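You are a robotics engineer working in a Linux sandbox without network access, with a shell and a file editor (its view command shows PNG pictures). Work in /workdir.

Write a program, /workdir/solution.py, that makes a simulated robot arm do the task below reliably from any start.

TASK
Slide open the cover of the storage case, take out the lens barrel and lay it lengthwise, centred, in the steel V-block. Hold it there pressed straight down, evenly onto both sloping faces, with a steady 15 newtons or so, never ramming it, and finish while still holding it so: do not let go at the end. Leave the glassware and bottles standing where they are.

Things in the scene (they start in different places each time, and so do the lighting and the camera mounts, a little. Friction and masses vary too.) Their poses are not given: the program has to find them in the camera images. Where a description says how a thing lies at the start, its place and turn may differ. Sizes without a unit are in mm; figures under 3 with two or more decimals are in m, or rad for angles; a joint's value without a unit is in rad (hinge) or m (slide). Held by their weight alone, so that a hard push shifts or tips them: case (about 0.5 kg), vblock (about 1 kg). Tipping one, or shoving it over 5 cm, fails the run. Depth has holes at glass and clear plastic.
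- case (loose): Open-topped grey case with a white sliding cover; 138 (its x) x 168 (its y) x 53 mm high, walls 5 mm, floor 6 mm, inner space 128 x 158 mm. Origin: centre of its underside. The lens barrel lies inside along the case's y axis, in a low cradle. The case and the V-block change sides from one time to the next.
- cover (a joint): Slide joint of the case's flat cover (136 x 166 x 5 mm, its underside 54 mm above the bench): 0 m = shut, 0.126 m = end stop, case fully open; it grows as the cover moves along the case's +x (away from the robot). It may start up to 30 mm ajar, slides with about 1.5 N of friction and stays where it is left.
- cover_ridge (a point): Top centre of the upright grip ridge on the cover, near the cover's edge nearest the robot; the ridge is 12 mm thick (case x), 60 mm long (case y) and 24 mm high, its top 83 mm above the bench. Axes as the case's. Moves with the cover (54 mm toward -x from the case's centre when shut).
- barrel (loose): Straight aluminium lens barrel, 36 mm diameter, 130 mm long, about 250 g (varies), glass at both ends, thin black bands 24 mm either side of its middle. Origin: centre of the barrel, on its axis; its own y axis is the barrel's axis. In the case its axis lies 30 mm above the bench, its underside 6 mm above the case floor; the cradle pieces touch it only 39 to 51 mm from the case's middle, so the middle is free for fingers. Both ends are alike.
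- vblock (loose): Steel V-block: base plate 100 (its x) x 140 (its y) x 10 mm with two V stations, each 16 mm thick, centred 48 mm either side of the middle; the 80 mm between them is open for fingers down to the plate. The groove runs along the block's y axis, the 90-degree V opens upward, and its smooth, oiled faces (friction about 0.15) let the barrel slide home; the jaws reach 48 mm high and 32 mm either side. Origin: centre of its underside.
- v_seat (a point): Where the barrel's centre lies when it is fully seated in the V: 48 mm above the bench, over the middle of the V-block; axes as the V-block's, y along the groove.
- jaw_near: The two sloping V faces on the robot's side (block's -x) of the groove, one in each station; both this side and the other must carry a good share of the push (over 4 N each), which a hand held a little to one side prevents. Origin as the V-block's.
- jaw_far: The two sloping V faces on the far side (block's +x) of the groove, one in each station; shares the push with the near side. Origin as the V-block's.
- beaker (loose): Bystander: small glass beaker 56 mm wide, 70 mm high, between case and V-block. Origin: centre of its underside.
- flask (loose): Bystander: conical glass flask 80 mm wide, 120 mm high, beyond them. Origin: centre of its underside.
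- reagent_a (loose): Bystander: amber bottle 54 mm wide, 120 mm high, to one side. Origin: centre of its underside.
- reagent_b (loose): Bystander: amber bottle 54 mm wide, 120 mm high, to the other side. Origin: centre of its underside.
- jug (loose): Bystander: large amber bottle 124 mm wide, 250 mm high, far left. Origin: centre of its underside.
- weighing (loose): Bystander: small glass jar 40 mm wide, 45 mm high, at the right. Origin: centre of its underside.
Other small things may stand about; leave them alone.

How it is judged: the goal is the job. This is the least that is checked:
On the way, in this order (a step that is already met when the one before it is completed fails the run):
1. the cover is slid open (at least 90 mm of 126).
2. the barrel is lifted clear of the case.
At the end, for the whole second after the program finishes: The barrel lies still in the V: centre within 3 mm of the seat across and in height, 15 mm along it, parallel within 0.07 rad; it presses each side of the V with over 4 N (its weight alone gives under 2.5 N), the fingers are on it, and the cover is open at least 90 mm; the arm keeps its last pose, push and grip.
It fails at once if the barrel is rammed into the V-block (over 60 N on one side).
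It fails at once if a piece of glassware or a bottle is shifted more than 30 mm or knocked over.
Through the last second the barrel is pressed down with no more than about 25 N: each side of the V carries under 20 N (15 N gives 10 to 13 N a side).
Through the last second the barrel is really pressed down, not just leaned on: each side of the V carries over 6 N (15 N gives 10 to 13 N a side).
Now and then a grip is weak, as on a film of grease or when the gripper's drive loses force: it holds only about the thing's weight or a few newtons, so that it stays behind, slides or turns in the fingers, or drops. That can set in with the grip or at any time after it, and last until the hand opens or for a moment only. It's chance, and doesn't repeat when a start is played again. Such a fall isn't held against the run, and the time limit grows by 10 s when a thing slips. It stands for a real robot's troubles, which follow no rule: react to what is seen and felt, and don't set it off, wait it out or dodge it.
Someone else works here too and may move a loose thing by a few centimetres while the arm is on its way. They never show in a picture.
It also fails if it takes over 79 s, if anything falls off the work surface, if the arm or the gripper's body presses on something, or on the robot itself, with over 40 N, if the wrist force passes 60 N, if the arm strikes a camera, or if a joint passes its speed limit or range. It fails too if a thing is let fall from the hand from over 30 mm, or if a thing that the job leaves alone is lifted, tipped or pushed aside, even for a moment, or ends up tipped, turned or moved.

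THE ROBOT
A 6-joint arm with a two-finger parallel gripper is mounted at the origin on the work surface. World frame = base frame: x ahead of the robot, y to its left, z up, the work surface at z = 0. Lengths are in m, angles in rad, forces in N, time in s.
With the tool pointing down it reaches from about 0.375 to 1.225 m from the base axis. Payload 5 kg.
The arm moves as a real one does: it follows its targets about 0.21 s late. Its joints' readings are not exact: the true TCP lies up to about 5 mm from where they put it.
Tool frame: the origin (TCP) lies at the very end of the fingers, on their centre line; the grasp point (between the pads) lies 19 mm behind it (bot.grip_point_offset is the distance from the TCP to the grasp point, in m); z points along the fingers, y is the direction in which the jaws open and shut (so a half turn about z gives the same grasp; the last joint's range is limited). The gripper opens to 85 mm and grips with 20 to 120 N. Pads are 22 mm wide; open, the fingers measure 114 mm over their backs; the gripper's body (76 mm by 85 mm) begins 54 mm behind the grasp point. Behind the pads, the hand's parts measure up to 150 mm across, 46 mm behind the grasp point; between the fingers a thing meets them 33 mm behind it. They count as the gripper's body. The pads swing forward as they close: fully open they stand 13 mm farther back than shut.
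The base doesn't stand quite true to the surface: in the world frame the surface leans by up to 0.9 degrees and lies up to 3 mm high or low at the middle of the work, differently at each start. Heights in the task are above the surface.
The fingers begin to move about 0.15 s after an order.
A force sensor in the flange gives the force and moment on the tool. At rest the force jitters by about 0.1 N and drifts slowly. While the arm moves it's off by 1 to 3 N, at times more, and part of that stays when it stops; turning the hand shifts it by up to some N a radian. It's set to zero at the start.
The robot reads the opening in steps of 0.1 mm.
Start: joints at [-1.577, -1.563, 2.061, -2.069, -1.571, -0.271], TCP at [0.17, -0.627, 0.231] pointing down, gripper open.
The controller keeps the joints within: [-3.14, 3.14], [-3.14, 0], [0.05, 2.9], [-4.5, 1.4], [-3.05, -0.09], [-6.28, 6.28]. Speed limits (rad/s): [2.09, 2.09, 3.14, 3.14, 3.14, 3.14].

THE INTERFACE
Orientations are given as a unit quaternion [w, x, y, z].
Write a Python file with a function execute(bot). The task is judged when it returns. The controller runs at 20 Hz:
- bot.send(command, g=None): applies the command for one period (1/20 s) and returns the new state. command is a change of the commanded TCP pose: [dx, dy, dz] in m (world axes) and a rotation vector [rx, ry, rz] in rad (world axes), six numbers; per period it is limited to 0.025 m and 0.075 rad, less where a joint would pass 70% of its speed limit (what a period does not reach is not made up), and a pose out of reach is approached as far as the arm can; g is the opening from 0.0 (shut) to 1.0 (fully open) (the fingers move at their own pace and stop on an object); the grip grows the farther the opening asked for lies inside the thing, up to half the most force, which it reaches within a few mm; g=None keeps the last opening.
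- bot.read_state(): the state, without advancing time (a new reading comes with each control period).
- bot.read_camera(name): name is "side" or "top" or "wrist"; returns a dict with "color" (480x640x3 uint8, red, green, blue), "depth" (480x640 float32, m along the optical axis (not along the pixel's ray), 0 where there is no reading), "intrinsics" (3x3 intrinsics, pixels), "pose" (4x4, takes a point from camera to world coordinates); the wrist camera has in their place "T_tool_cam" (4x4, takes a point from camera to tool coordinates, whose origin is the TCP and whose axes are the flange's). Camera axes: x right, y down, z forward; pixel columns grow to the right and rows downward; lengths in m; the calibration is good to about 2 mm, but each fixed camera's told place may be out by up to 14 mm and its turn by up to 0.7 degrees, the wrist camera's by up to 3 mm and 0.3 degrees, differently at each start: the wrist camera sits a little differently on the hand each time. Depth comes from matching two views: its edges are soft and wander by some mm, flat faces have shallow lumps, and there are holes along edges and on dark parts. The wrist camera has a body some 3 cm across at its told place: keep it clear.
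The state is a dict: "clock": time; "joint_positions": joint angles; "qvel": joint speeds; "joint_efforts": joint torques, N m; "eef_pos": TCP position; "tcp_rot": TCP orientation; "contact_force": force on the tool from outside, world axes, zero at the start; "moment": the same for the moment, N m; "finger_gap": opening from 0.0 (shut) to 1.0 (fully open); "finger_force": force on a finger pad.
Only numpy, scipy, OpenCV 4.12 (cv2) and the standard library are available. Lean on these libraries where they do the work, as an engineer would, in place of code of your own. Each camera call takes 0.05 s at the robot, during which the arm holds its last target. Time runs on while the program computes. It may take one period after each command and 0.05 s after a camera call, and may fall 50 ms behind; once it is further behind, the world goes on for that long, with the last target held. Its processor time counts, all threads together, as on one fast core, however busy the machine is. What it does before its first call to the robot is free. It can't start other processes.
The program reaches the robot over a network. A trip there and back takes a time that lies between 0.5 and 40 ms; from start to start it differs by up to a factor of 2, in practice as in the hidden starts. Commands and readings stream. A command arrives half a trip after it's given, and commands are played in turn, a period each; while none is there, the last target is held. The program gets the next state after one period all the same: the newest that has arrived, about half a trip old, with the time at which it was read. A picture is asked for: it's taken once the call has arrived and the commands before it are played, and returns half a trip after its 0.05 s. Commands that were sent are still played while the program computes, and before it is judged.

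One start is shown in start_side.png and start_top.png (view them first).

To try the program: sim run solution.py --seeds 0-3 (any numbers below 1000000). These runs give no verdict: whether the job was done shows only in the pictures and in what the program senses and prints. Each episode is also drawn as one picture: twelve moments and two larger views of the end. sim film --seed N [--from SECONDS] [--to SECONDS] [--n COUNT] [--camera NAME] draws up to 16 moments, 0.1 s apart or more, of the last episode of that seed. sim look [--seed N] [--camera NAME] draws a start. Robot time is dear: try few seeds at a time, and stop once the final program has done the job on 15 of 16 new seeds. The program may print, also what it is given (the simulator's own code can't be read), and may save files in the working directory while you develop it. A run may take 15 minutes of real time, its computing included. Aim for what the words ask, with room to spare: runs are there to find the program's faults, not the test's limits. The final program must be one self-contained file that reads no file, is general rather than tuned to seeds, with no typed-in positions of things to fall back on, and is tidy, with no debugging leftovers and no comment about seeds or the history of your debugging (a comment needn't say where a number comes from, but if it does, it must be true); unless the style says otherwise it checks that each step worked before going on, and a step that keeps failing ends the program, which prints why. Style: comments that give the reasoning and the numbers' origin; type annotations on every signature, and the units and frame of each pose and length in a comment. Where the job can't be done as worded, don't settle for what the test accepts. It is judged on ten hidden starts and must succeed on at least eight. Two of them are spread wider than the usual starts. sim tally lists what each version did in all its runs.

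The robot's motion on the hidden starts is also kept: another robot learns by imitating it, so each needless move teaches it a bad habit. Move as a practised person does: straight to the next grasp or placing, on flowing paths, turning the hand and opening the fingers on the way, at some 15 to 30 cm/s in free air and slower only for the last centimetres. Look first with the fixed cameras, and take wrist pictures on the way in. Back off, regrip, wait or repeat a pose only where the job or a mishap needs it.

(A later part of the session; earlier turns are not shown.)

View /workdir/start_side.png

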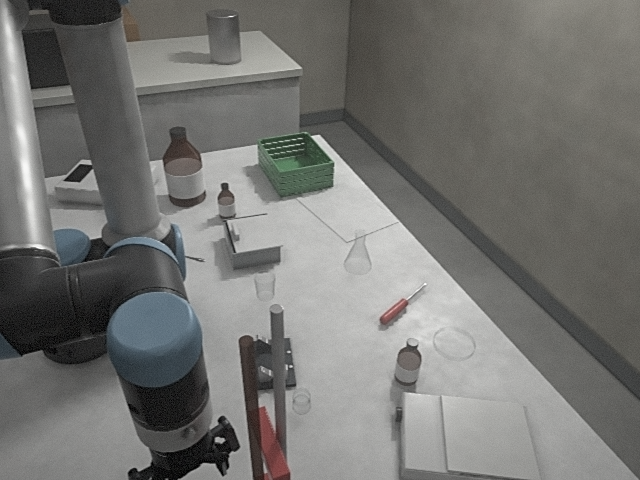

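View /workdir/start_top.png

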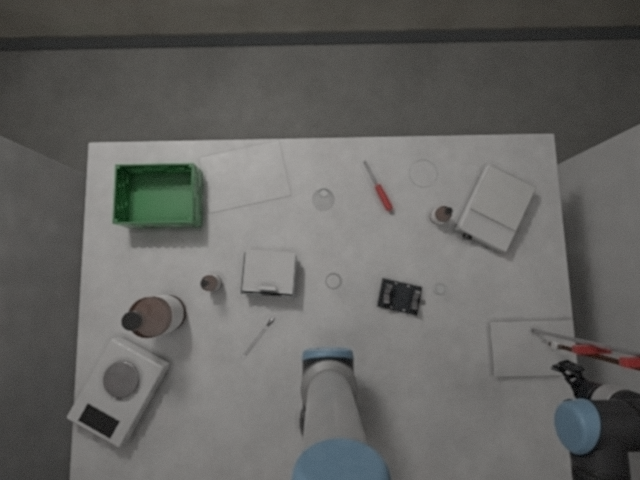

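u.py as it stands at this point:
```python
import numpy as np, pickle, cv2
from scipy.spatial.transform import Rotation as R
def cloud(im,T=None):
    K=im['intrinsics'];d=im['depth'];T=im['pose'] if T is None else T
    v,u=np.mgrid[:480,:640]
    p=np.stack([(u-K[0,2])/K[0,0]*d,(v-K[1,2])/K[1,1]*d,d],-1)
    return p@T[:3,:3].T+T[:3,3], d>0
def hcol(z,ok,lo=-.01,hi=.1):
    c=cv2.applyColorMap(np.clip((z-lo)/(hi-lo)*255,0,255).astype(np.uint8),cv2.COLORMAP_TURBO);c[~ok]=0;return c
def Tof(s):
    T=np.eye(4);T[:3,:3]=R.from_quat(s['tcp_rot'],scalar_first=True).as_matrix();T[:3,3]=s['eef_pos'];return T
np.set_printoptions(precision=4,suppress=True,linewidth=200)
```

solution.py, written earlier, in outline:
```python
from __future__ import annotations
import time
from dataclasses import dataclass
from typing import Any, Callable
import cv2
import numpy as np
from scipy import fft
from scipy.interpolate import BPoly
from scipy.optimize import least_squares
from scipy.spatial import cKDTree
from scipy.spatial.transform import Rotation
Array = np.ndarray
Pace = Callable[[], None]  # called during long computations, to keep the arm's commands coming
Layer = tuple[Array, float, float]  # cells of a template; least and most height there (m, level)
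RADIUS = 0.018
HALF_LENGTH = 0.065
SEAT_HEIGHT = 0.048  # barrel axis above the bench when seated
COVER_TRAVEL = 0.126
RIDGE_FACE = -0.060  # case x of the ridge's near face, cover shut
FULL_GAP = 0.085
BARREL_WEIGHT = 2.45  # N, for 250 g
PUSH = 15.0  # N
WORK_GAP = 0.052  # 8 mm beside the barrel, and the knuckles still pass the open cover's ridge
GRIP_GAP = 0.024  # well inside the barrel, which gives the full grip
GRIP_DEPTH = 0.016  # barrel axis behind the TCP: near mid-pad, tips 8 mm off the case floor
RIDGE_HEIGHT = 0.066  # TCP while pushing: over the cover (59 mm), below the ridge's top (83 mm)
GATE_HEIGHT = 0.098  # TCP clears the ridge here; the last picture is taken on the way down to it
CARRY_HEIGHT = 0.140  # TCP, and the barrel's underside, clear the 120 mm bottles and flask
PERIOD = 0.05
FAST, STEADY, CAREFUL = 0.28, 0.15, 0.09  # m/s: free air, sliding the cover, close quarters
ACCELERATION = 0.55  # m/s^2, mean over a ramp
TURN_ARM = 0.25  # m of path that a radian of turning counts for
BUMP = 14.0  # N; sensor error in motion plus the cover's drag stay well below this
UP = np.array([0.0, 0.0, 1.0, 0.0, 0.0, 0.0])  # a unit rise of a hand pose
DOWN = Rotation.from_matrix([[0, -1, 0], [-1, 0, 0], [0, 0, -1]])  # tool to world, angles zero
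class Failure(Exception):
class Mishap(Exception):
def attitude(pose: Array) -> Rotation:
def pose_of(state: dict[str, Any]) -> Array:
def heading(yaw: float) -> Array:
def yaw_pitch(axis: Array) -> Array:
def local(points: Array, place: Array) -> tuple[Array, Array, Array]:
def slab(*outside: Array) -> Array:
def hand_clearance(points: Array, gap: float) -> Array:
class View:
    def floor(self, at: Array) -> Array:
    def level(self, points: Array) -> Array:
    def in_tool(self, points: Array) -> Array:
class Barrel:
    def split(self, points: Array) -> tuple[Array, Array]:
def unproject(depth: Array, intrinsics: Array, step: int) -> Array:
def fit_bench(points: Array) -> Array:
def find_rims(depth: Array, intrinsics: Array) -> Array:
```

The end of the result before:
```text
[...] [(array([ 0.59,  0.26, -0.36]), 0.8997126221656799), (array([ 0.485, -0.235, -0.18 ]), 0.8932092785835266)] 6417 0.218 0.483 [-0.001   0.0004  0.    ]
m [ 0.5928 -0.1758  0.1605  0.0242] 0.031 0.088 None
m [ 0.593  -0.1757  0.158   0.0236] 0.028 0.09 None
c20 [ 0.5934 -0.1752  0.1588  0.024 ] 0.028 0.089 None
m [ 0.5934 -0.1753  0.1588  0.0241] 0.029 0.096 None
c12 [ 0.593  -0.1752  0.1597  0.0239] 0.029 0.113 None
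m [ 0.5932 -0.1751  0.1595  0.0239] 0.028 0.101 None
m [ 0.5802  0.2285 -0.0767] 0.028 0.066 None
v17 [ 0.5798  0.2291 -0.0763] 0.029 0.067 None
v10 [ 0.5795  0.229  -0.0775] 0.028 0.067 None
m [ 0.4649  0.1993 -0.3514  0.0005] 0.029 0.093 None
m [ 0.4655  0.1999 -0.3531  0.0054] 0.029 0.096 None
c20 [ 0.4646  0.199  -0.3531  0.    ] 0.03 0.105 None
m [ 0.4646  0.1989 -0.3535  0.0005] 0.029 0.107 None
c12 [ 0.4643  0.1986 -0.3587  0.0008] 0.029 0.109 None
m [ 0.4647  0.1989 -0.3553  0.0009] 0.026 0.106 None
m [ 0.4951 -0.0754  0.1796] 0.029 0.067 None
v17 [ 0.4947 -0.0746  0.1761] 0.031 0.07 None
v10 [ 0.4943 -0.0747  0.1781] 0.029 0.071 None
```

```bash
cd /workdir; cat > tail.py <<'E'

# ---- development logging
import pickle, os, traceback
np.set_printoptions(precision=4,suppress=True,linewidth=200)
_exec=execute
class _B:
    def __init__(s,b): s.b=b;s.log=[];s.pics=[];s.t=0;s.hook=None
    def send(s,c,g=None):
        if s.hook: g=s.hook(s,g)
        r=s.b.send(c,g);s.t=r['clock'];s.log.append((np.array(c),g,r));return r
    def read_state(s): return s.b.read_state()
    def read_camera(s,n):
        a=s.b.read_state();r=s.b.read_camera(n);s.pics.append((n,r,a,s.b.read_state()));return r
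_bb=None
def _wrap(owner,name):
    f=getattr(owner,name) if owner else globals()[name]
    def w(*a,**k):
        r=f(*a,**k);print(f'{_bb.t:.2f} {name}',r if r is not None else '-');return r
    setattr(owner,name,w) if owner else globals().__setitem__(name,w)
for n in ('locate_cover','locate_block','plan_grasp','locate_barrel'):_wrap(None,n)
_sh=Job.see_held
def _see(self):
    r=_sh(self);print('   held',r,self.held);return r
Job.see_held=_see
for n in ('open_cover','grasp','carry','press'):_wrap(Job,n)
HOOK=None
def execute(bot):
    global _bb
    _bb=_B(bot);_bb.hook=HOOK
    try:_exec(_bb)
    except Exception: traceback.print_exc()
    print('END',_bb.t)
    for _ in range(20):_bb.send(np.zeros(6))
    for c in('top','wrist'):_bb.read_camera(c)
    n='d/r%d.pkl'%(int(abs(_bb.pics[1][1]['pose'][:3,3].sum())*1e6)%10000)
    pickle.dump(dict(log=_bb.log,pics=_bb.pics),open(n,'wb'));print(n)
E
cat solution.py tail.py > dev.py; sim run dev.py --seeds 0-1
```

```text
seed 0: ran (17.77 s, 0.12 s of it while the program computed)
  peaks (forces smoothed over 0.04 s; joint_speed as a share of its limit): {'wrist_N': 3.03, 'joint_speed': 0.32}
  printed:
    3.89 locate_cover [ 0.4659  0.2    -0.3524  0.0014]
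    4.57 locate_cover [ 0.4647  0.1994 -0.3547  0.0033]
    7.45 locate_cover [ 0.5771  0.1592 -0.3531  0.036 ]
    opening the cover: the cover is open only 36 mm
    8.28 locate_cover [ 0.5791  0.1551 -0.3521  0.035 ]
    8.81 locate_cover [ 0.5795  0.1587 -0.3511  0.0361]
    11.43 locate_cover [ 0.662   0.1283 -0.3501  0.0664]
    opening the cover: the cover is open only 66 mm
    12.31 locate_cover [ 0.6612  0.1246 -0.3435  0.0661]
    12.79 locate_cover [ 0.6629  0.128  -0.3499  0.0667]
    15.17 locate_cover [ 0.7169  0.1085 -0.3488  0.0989]
    opening the cover: the cover is open only 99 mm
    stopped: the cover does not open
    END 15.3167
    d/r5232.pkl
seed 1: ran (15.99 s, 0.23 s of it while the program computed)
  peaks (forces smoothed over 0.04 s; joint_speed as a share of its limit): {'wrist_N': 3.87, 'joint_speed': 0.27}
  printed:
    2.98 locate_cover [ 0.5928 -0.1758  0.1598  0.0231]
    3.79 locate_cover [ 0.5931 -0.1752  0.1605  0.0239]
    6.46 locate_cover [ 0.6932 -0.163   0.1608  0.1109]
    opening the cover: the cover is open only 111 mm
    7.38 locate_cover [ 0.6934 -0.1633  0.1629  0.1153]
    7.89 locate_cover [ 0.6933 -0.1621  0.1213  0.1127]
    10.01 locate_cover -
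    opening the cover: the cover is not where it was pushed to
    10.93 locate_cover [ 0.705  -0.1577  0.1576  0.1263]
    11.44 locate_cover [ 0.7054 -0.1607  0.1191  0.1243]
    13.36 locate_cover -
    opening the cover: the cover is not where it was pushed to
    stopped: the cover does not open
    END 13.5583
    d/r1258.pkl
seed 0 drawn, picture: /workdir/pics/film_10_0.png
seed 1 drawn, picture: /workdir/pics/film_10_1.png
2 run
```

View /workdir/pics/film_10_0.png

```bash
cd /workdir; cat > show.py <<'E'
from u import *
import sys
def pics(f,out,sel=None):
    o=pickle.load(open(f'd/r{f}.pkl','rb'));ims=[]
    ps=[p for p in o['pics'][2:] if p[0]=='wrist']
    if sel: ps=ps[sel]
    for n,im,a,b in ps:
        P,ok=cloud(im,Tof(a)@im['T_tool_cam'])
        x=cv2.resize(np.hstack([im['color'][...,::-1],hcol(P[...,2],ok,-.01,.16)]),None,fx=.5,fy=.5);cv2.putText(x,'%.2f'%a['clock'],(5,20),0,.6,(0,255,255),2);ims.append(x)
    while len(ims)%3: ims.append(ims[0]*0)
    cv2.imwrite(out,np.vstack([np.hstack(ims[i:i+3]) for i in range(0,len(ims),3)]))
def log(f,t0,t1,k=1):
    o=pickle.load(open(f'd/r{f}.pkl','rb'));p=o['pics'][0][2]['eef_pos'].copy()
    for i,(c,g,s) in enumerate(o['log']):
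        p=p+c[:3]
        if t0<=s['clock']<=t1 and i%k==0: print('%.2f'%s['clock'],(p*1e3).round(2),(s['eef_pos']*1e3).round(2),s['contact_force'].round(1),s['moment'].round(2),round(s['finger_gap']*85,1),round(s['finger_force'],1))
E
python3 -c "
from show import *
pics(5232,'a.png');pics(1258,'b.png');log(5232,4.4,7.6,2)"
```

View /workdir/a.png

View /workdir/b.png

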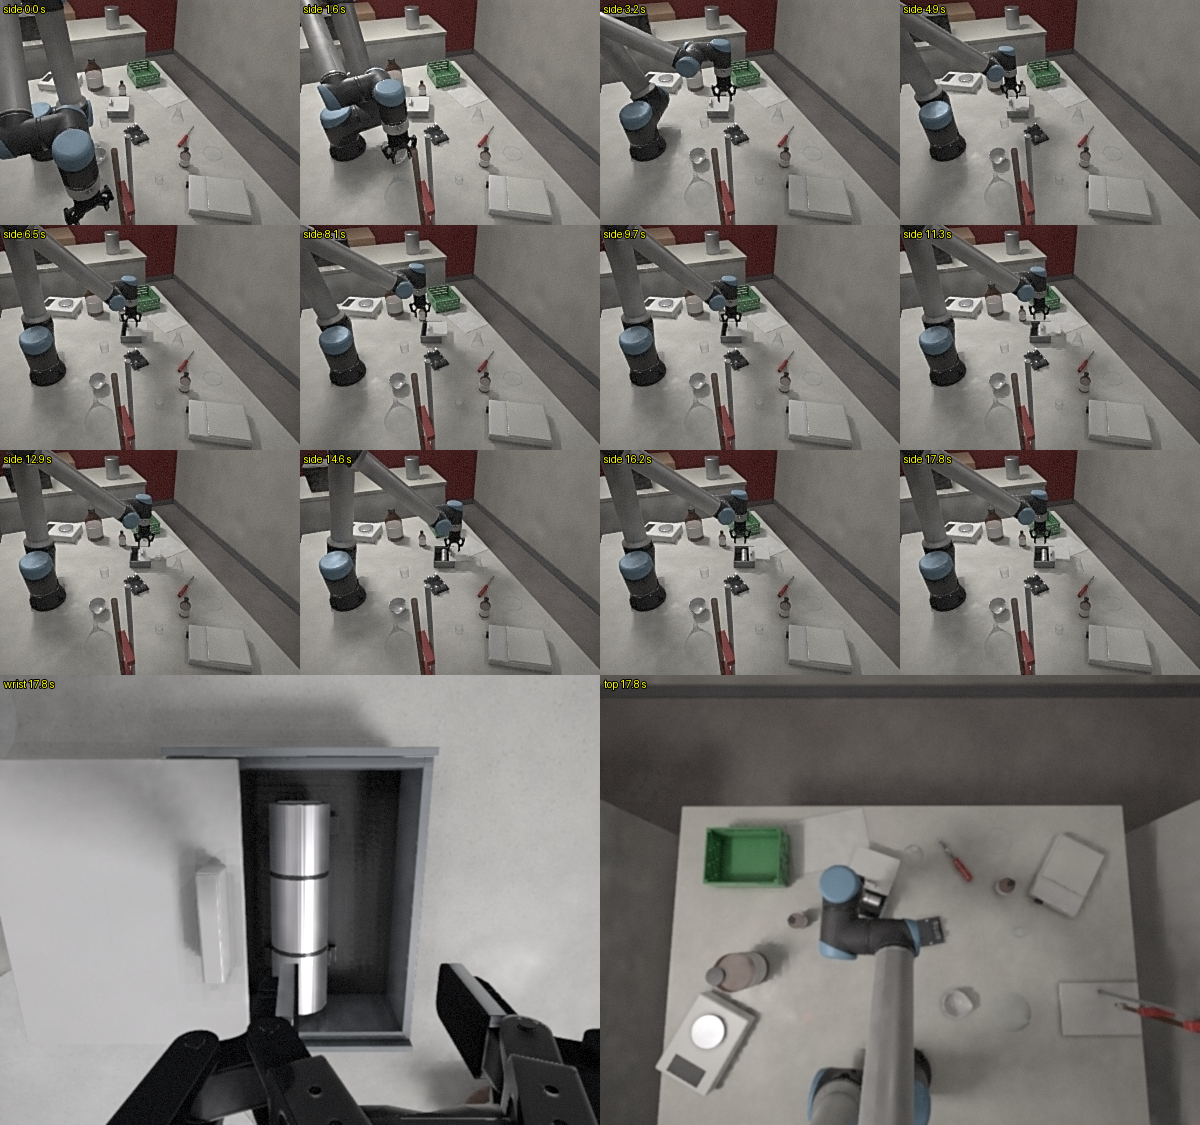

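```text
4.47 [427.39 214.16 108.28] [427.84 214.1  133.4 ] [ 2.4 -0.8 -1. ] [-0.05 -0.06 -0.  ] 52.0 0.0
4.57 [427.39 214.16 106.57] [427.71 214.16 121.69] [ 3.2 -1.2 -1.2] [-0.03 -0.12  0.01] 52.0 0.0
4.67 [427.   213.97 106.24] [427.4  214.13 112.79] [ 2.2 -1.8 -1.8] [-0.02 -0.07 -0.  ] 52.0 0.0
4.77 [426.26 213.61 100.43] [427.24 214.08 108.73] [ 2.2 -1.9 -0.5] [-0.03 -0.1  -0.  ] 52.0 0.0
4.87 [426.23 213.6   91.43] [427.   213.92 105.84] [ 2.4 -1.9  0.3] [-0.04 -0.1   0.01] 52.0 0.0
4.97 [426.23 213.6   82.43] [426.69 213.76 100.35] [ 2.4 -1.4  0.4] [-0.04 -0.07 -0.  ] 52.0 0.0
5.07 [426.23 213.6   75.2 ] [426.5  213.67  92.7 ] [ 2.9 -2.  -0.7] [-0.03 -0.1   0.01] 52.0 0.0
5.17 [426.42 213.52  74.23] [426.37 213.62  84.44] [ 1.7 -2.9 -0.5] [-0.06 -0.11  0.  ] 52.0 0.0
5.27 [430.75 211.92  74.25] [426.2  213.57  78.35] [ 3.  -2.1 -0.4] [-0.04 -0.09  0.  ] 52.0 0.0
5.37 [442.23 207.67  74.31] [427.15 213.19  75.67] [ 2.  -0.8 -0.2] [ 0.01 -0.01  0.01] 52.0 0.0
5.47 [456.28 202.47  74.39] [431.95 211.44  74.69] [ 1.1 -0.8 -0.2] [0.02 0.02 0.  ] 52.0 0.0
5.57 [470.34 197.26  74.46] [441.51 207.98  74.45] [-0.8 -1.7  2. ] [0.01 0.62 0.02] 52.0 1.0
5.67 [484.41 192.05  74.54] [453.89 203.46  74.44] [ 1.8 -0.6  0.7] [0.15 0.41 0.02] 52.0 1.0
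5.77 [498.48 186.84  74.61] [467.3  198.49  74.42] [ 0.8 -0.8 -1.8] [0.14 0.36 0.  ] 52.0 0.9
5.87 [512.54 181.63  74.69] [481.14 193.36  74.45] [ 1.5 -1.5 -1.3] [0.1  0.25 0.01] 52.0 0.8
5.97 [526.61 176.42  74.76] [495.19 188.17  74.55] [ 1.9 -0.9 -0.1] [0.09 0.23 0.01] 52.0 0.7
6.07 [539.53 171.63  74.83] [509.24 182.97  74.62] [ 1.3  0.1 -1.2] [0.11 0.23 0.02] 52.0 0.7
6.17 [546.13 169.19  74.87] [523.11 177.82  74.7 ] [ 1.2 -1.1 -0.7] [0.08 0.15 0.  ] 52.0 0.6
6.27 [546.91 168.9   74.87] [535.   173.4   74.79] [ 1.4 -1.7 -1.6] [0.02 0.03 0.01] 52.0 0.4
6.37 [546.91 168.9   74.87] [542.21 170.69  74.87] [ 1.8 -1.2  0.5] [0.08 0.18 0.01] 52.0 0.7
6.47 [546.91 168.9   74.87] [545.21 169.55  74.85] [ 0.7 -0.8  1.4] [ 0.15  0.31 -0.  ] 52.0 0.8
6.57 [546.9  168.9   74.99] [546.29 169.15  74.85] [ 0.7 -0.9  0.9] [ 0.18  0.31 -0.  ] 52.0 0.8
6.67 [546.68 168.99  77.83] [546.64 169.02  74.86] [ 1.  -0.3  0.5] [ 0.23  0.27 -0.01] 52.0 0.7
6.77 [545.87 169.28  87.49] [546.59 168.97  75.41] [ 1.5 -1.1 -1.5] [0.03 0.05 0.  ] 52.0 0.3
6.87 [543.67 170.1  105.37] [546.34 169.07  79.  ] [ 2.2 -0.5 -0.9] [-0.01 -0.09  0.  ] 52.0 0.0
6.97 [532.93 174.08 126.33] [545.47 169.35  88.22] [ 2.5 -1.7 -1.6] [-0.04 -0.13  0.  ] 52.0 0.0
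7.07 [508.89 182.98 132.9 ] [542.34 170.62 103.91] [ 3.4 -1.8 -0.3] [-0.1  -0.27  0.  ] 52.0 0.0
7.17 [480.08 193.65 133.84] [531.28 174.99 119.83] [ 4.4 -0.4  2.5] [-0.08 -0.29  0.01] 52.0 0.0
7.35 [464.8  199.31 133.87] [495.18 188.45 131.85] [ 2.6 -1.1  0.7] [0.01 0.03 0.01] 52.0 0.0
7.45 [461.74 200.44 133.87] [480.61 193.74 133.34] [ 2.2 -0.8 -0.6] [-0.01 -0.02 -0.01] 52.0 0.0
7.55 [461.58 200.5  136.2 ] [470.   197.57 133.79] [ 2.5 -0.4 -0.3] [0.03 0.   0.01] 52.0 0.0
```

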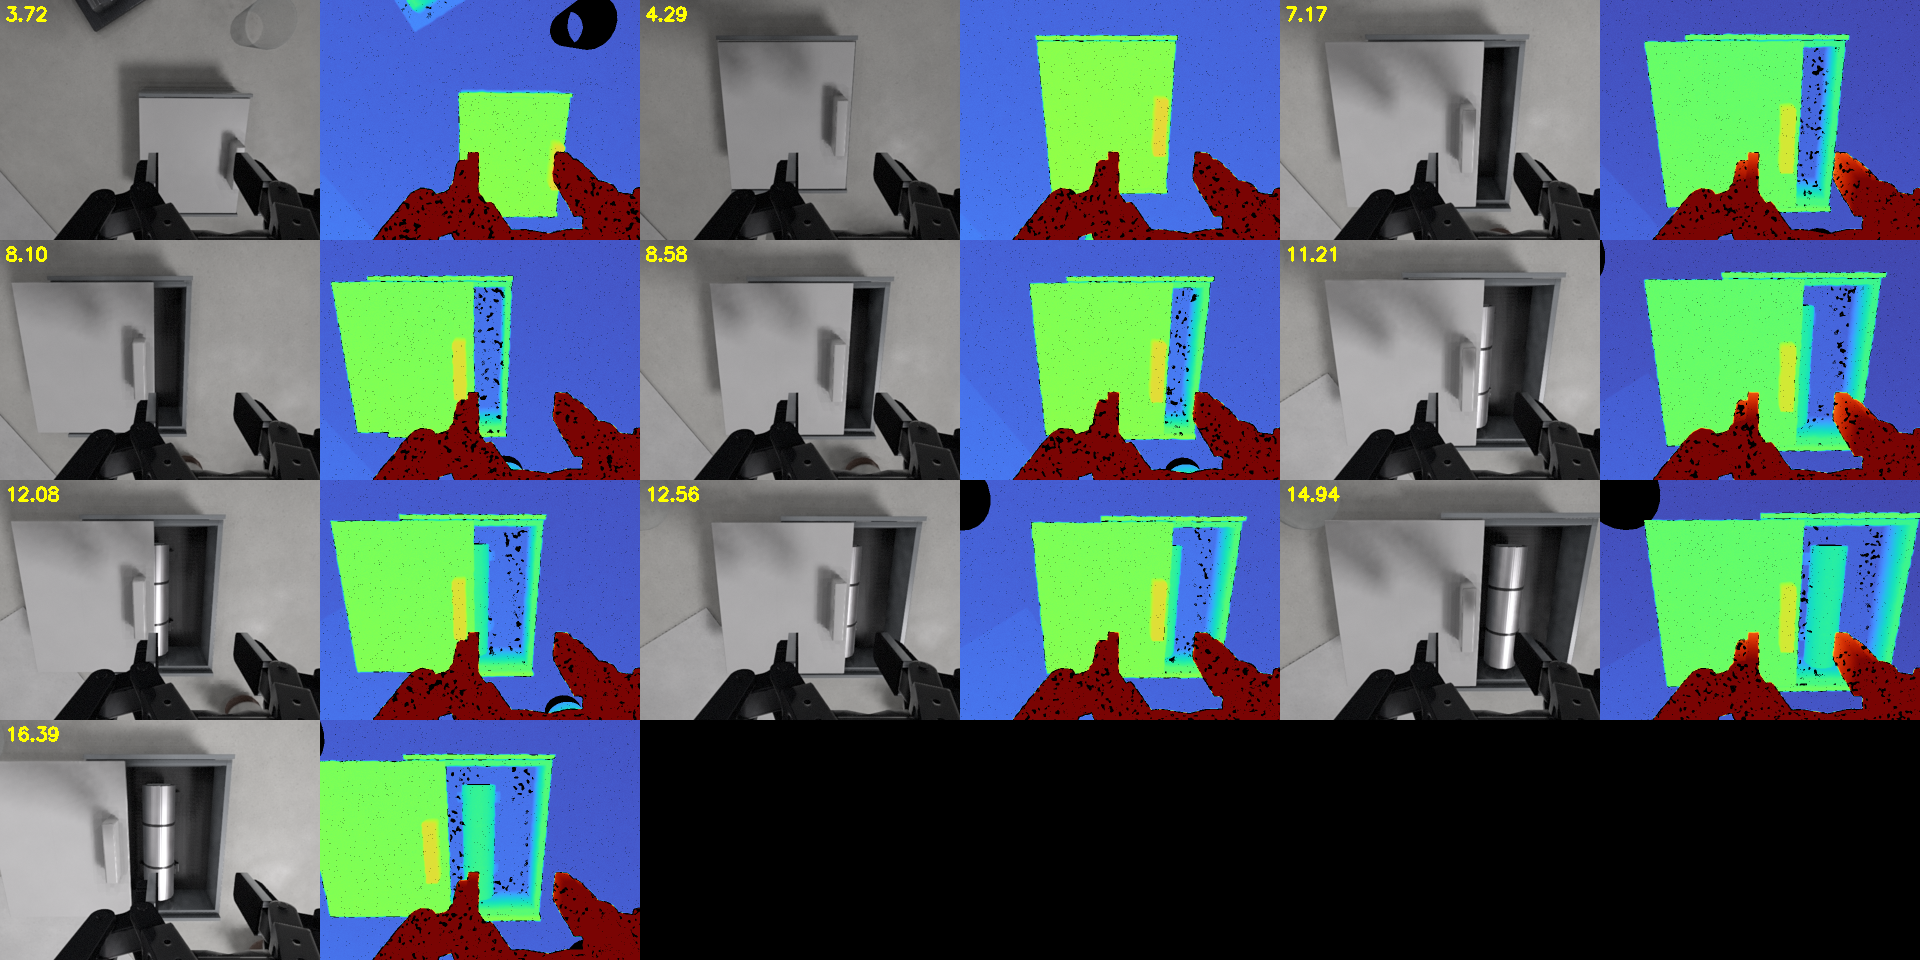

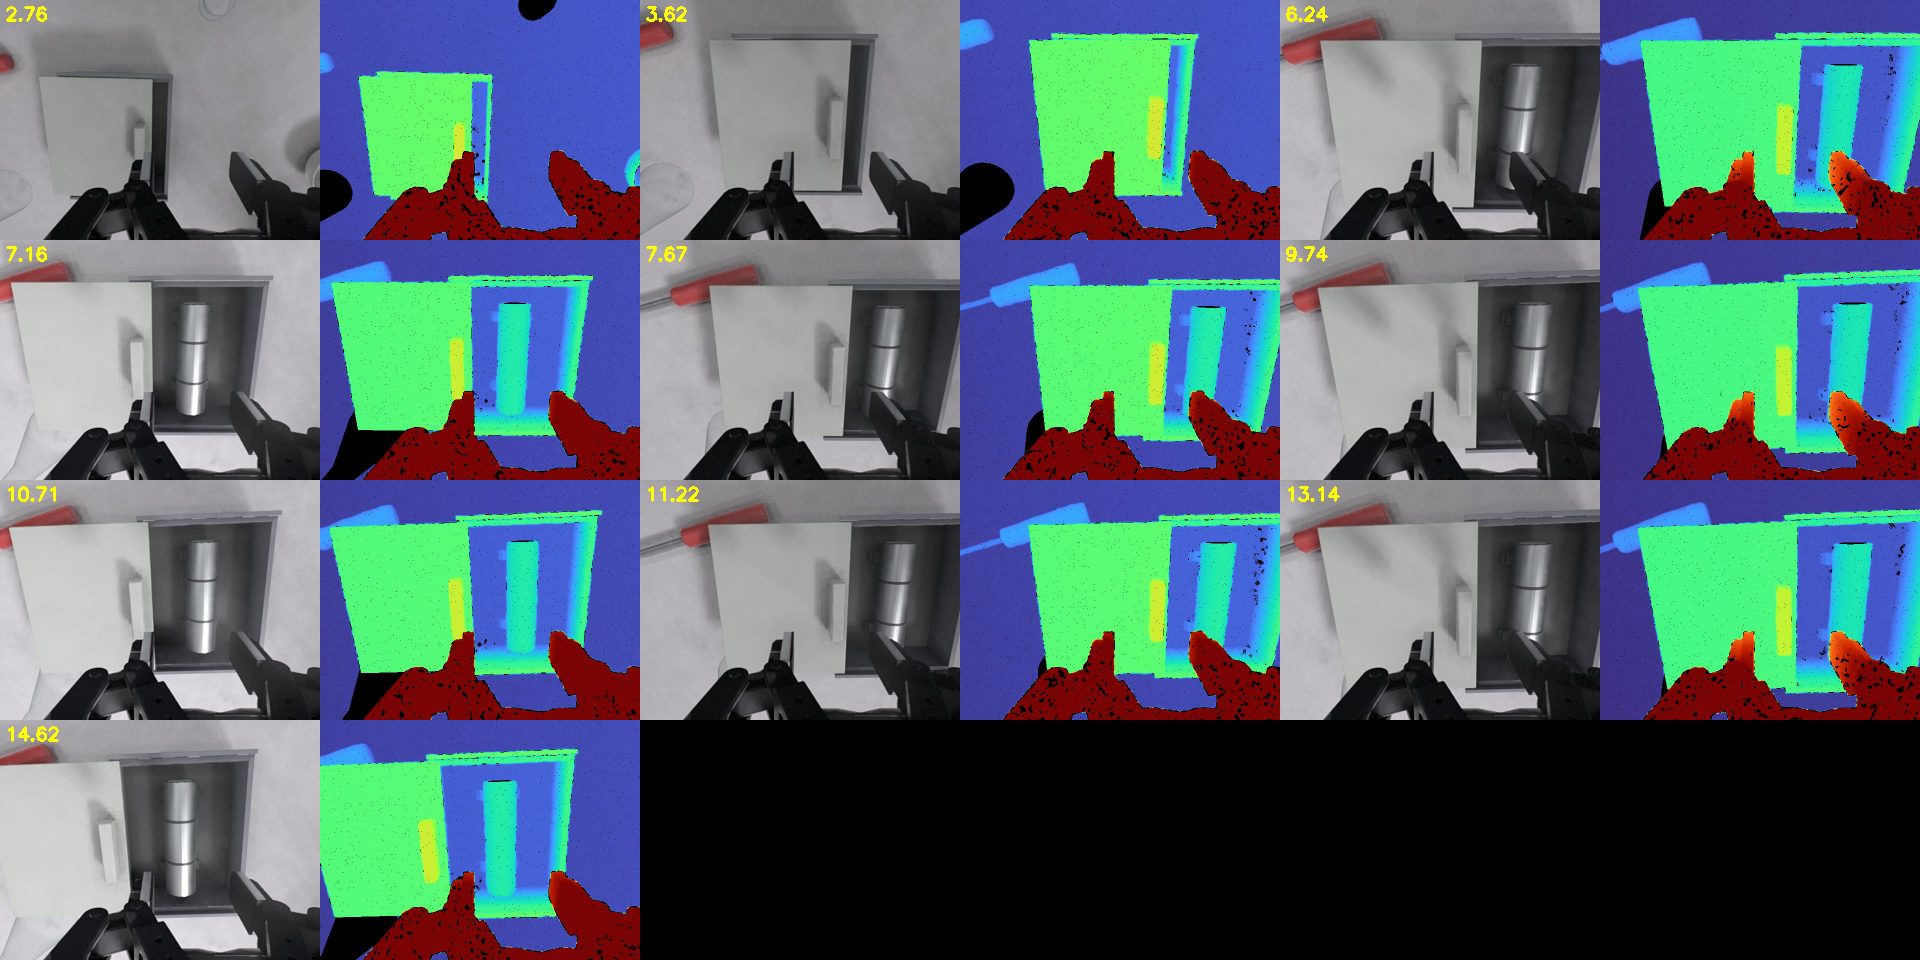

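```bash
cd /workdir; cat >> show.py <<'E'
import solution as S
nop=lambda:None
def views(f):
    o=pickle.load(open(f'd/r{f}.pkl','rb'));M=S.wrist_mount(o['pics'][0][1]);out=[]
    for n,im,a,b in o['pics'][2:]:
        if n!='wrist':continue
        sh=max(0,1-.05/(b['clock']-a['clock']));h=S.pose_of(a)*(1-sh)+sh*S.pose_of(b);T=np.eye(4);T[:3,:3]=S.attitude(h).as_matrix();T[:3,3]=h[:3]
        out.append((a['clock'],S.make_view(im,T@M,h,b['finger_gap']*.085,3)))
    return out
E
python3 - <<'E'
from show import *
r0=S.refine
def r(p,d,g,pace):
    o=r0(p,d,g,pace);print('   ',g,o);return o
S.refine=r
for t,v in views(1258)[2:]:
    print(t,v.bench,v.floor(np.array([.6,-.17])));S.locate_cover(v,np.array([.7,-.16,.16]),nop);print('   ',S.locate_barrel(v,v.level(v.points)[:,2]>.012,nop))
E
```

```text
6.2417 [-0.0288  0.0064  0.0241] 0.005666545001202707
    [ 0.695 -0.165  0.06   0.04 ] (array([ 0.6936, -0.1626,  0.1195,  0.0379]), 0.6302405498281787)
    Barrel(centre=array([ 0.5776, -0.1752,  0.0319]), axis=array([-0.1633,  0.9866, -0.0004]))
7.1583 [-0.0084 -0.0021  0.007 ] 0.0023249151420260015
    [ 0.695 -0.165  0.06   0.112] (array([ 0.6927, -0.1593,  0.1623,  0.1153]), 1.0)
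    Barrel(centre=array([ 0.5782, -0.1748,  0.0324]), axis=array([ 0.1622, -0.9868, -0.0001]))
7.675 [-0.0081 -0.002   0.0064] 0.001900170526166518
    [ 0.695 -0.17   0.06   0.116] (array([ 0.6928, -0.1591,  0.1615,  0.1155]), 0.9993220338983051)
    Barrel(centre=array([ 0.5794, -0.1832,  0.032 ]), axis=array([ 0.1643, -0.9864,  0.0003]))
9.7417 [-0.0304  0.0052  0.0255] 0.006358927853631683
    [ 0.705 -0.16   0.16   0.044] (array([ 0.7057, -0.1616,  0.1591,  0.0457]), 0.6286107290233838)
    Barrel(centre=array([ 0.5845, -0.2089,  0.0318]), axis=array([ 0.1603, -0.9871, -0.0006]))
10.7083 [-0.0084 -0.0021  0.007 ] 0.002266927634184418
    [ 0.705 -0.16   0.16   0.12 ] (array([ 0.7051, -0.1577,  0.1572,  0.1216]), 0.9560246262093228)
    Barrel(centre=array([ 0.5797, -0.1746,  0.0324]), axis=array([-0.1583,  0.9874, -0.0007]))
11.225 [-0.0082 -0.002   0.0065] 0.0019206641784800292
    [ 0.705 -0.16   0.06   0.124] (array([ 0.7056, -0.1607,  0.1197,  0.1241]), 0.8980978260869565)
    Barrel(centre=array([ 0.5824, -0.1931,  0.0319]), axis=array([-0.1596,  0.9872,  0.0008]))
13.1417 [-0.0302  0.0052  0.0254] 0.006340324908056836
    [ 0.705 -0.16   0.16   0.044] (array([ 0.7065, -0.1613,  0.1607,  0.0463]), 0.6365475387727579)
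    Barrel(centre=array([ 0.5848, -0.2087,  0.0318]), axis=array([ 0.1565, -0.9877,  0.0003]))
14.625 [-0.0081 -0.0021  0.007 ] 0.0024898757034107818
    [ 0.705 -0.16   0.06   0.12 ] (array([ 0.7057, -0.1581,  0.1561,  0.1263]), 0.9978902953586498)
    Barrel(centre=array([ 0.5801, -0.1744,  0.0326]), axis=array([-0.1583,  0.9874, -0.0016]))
```

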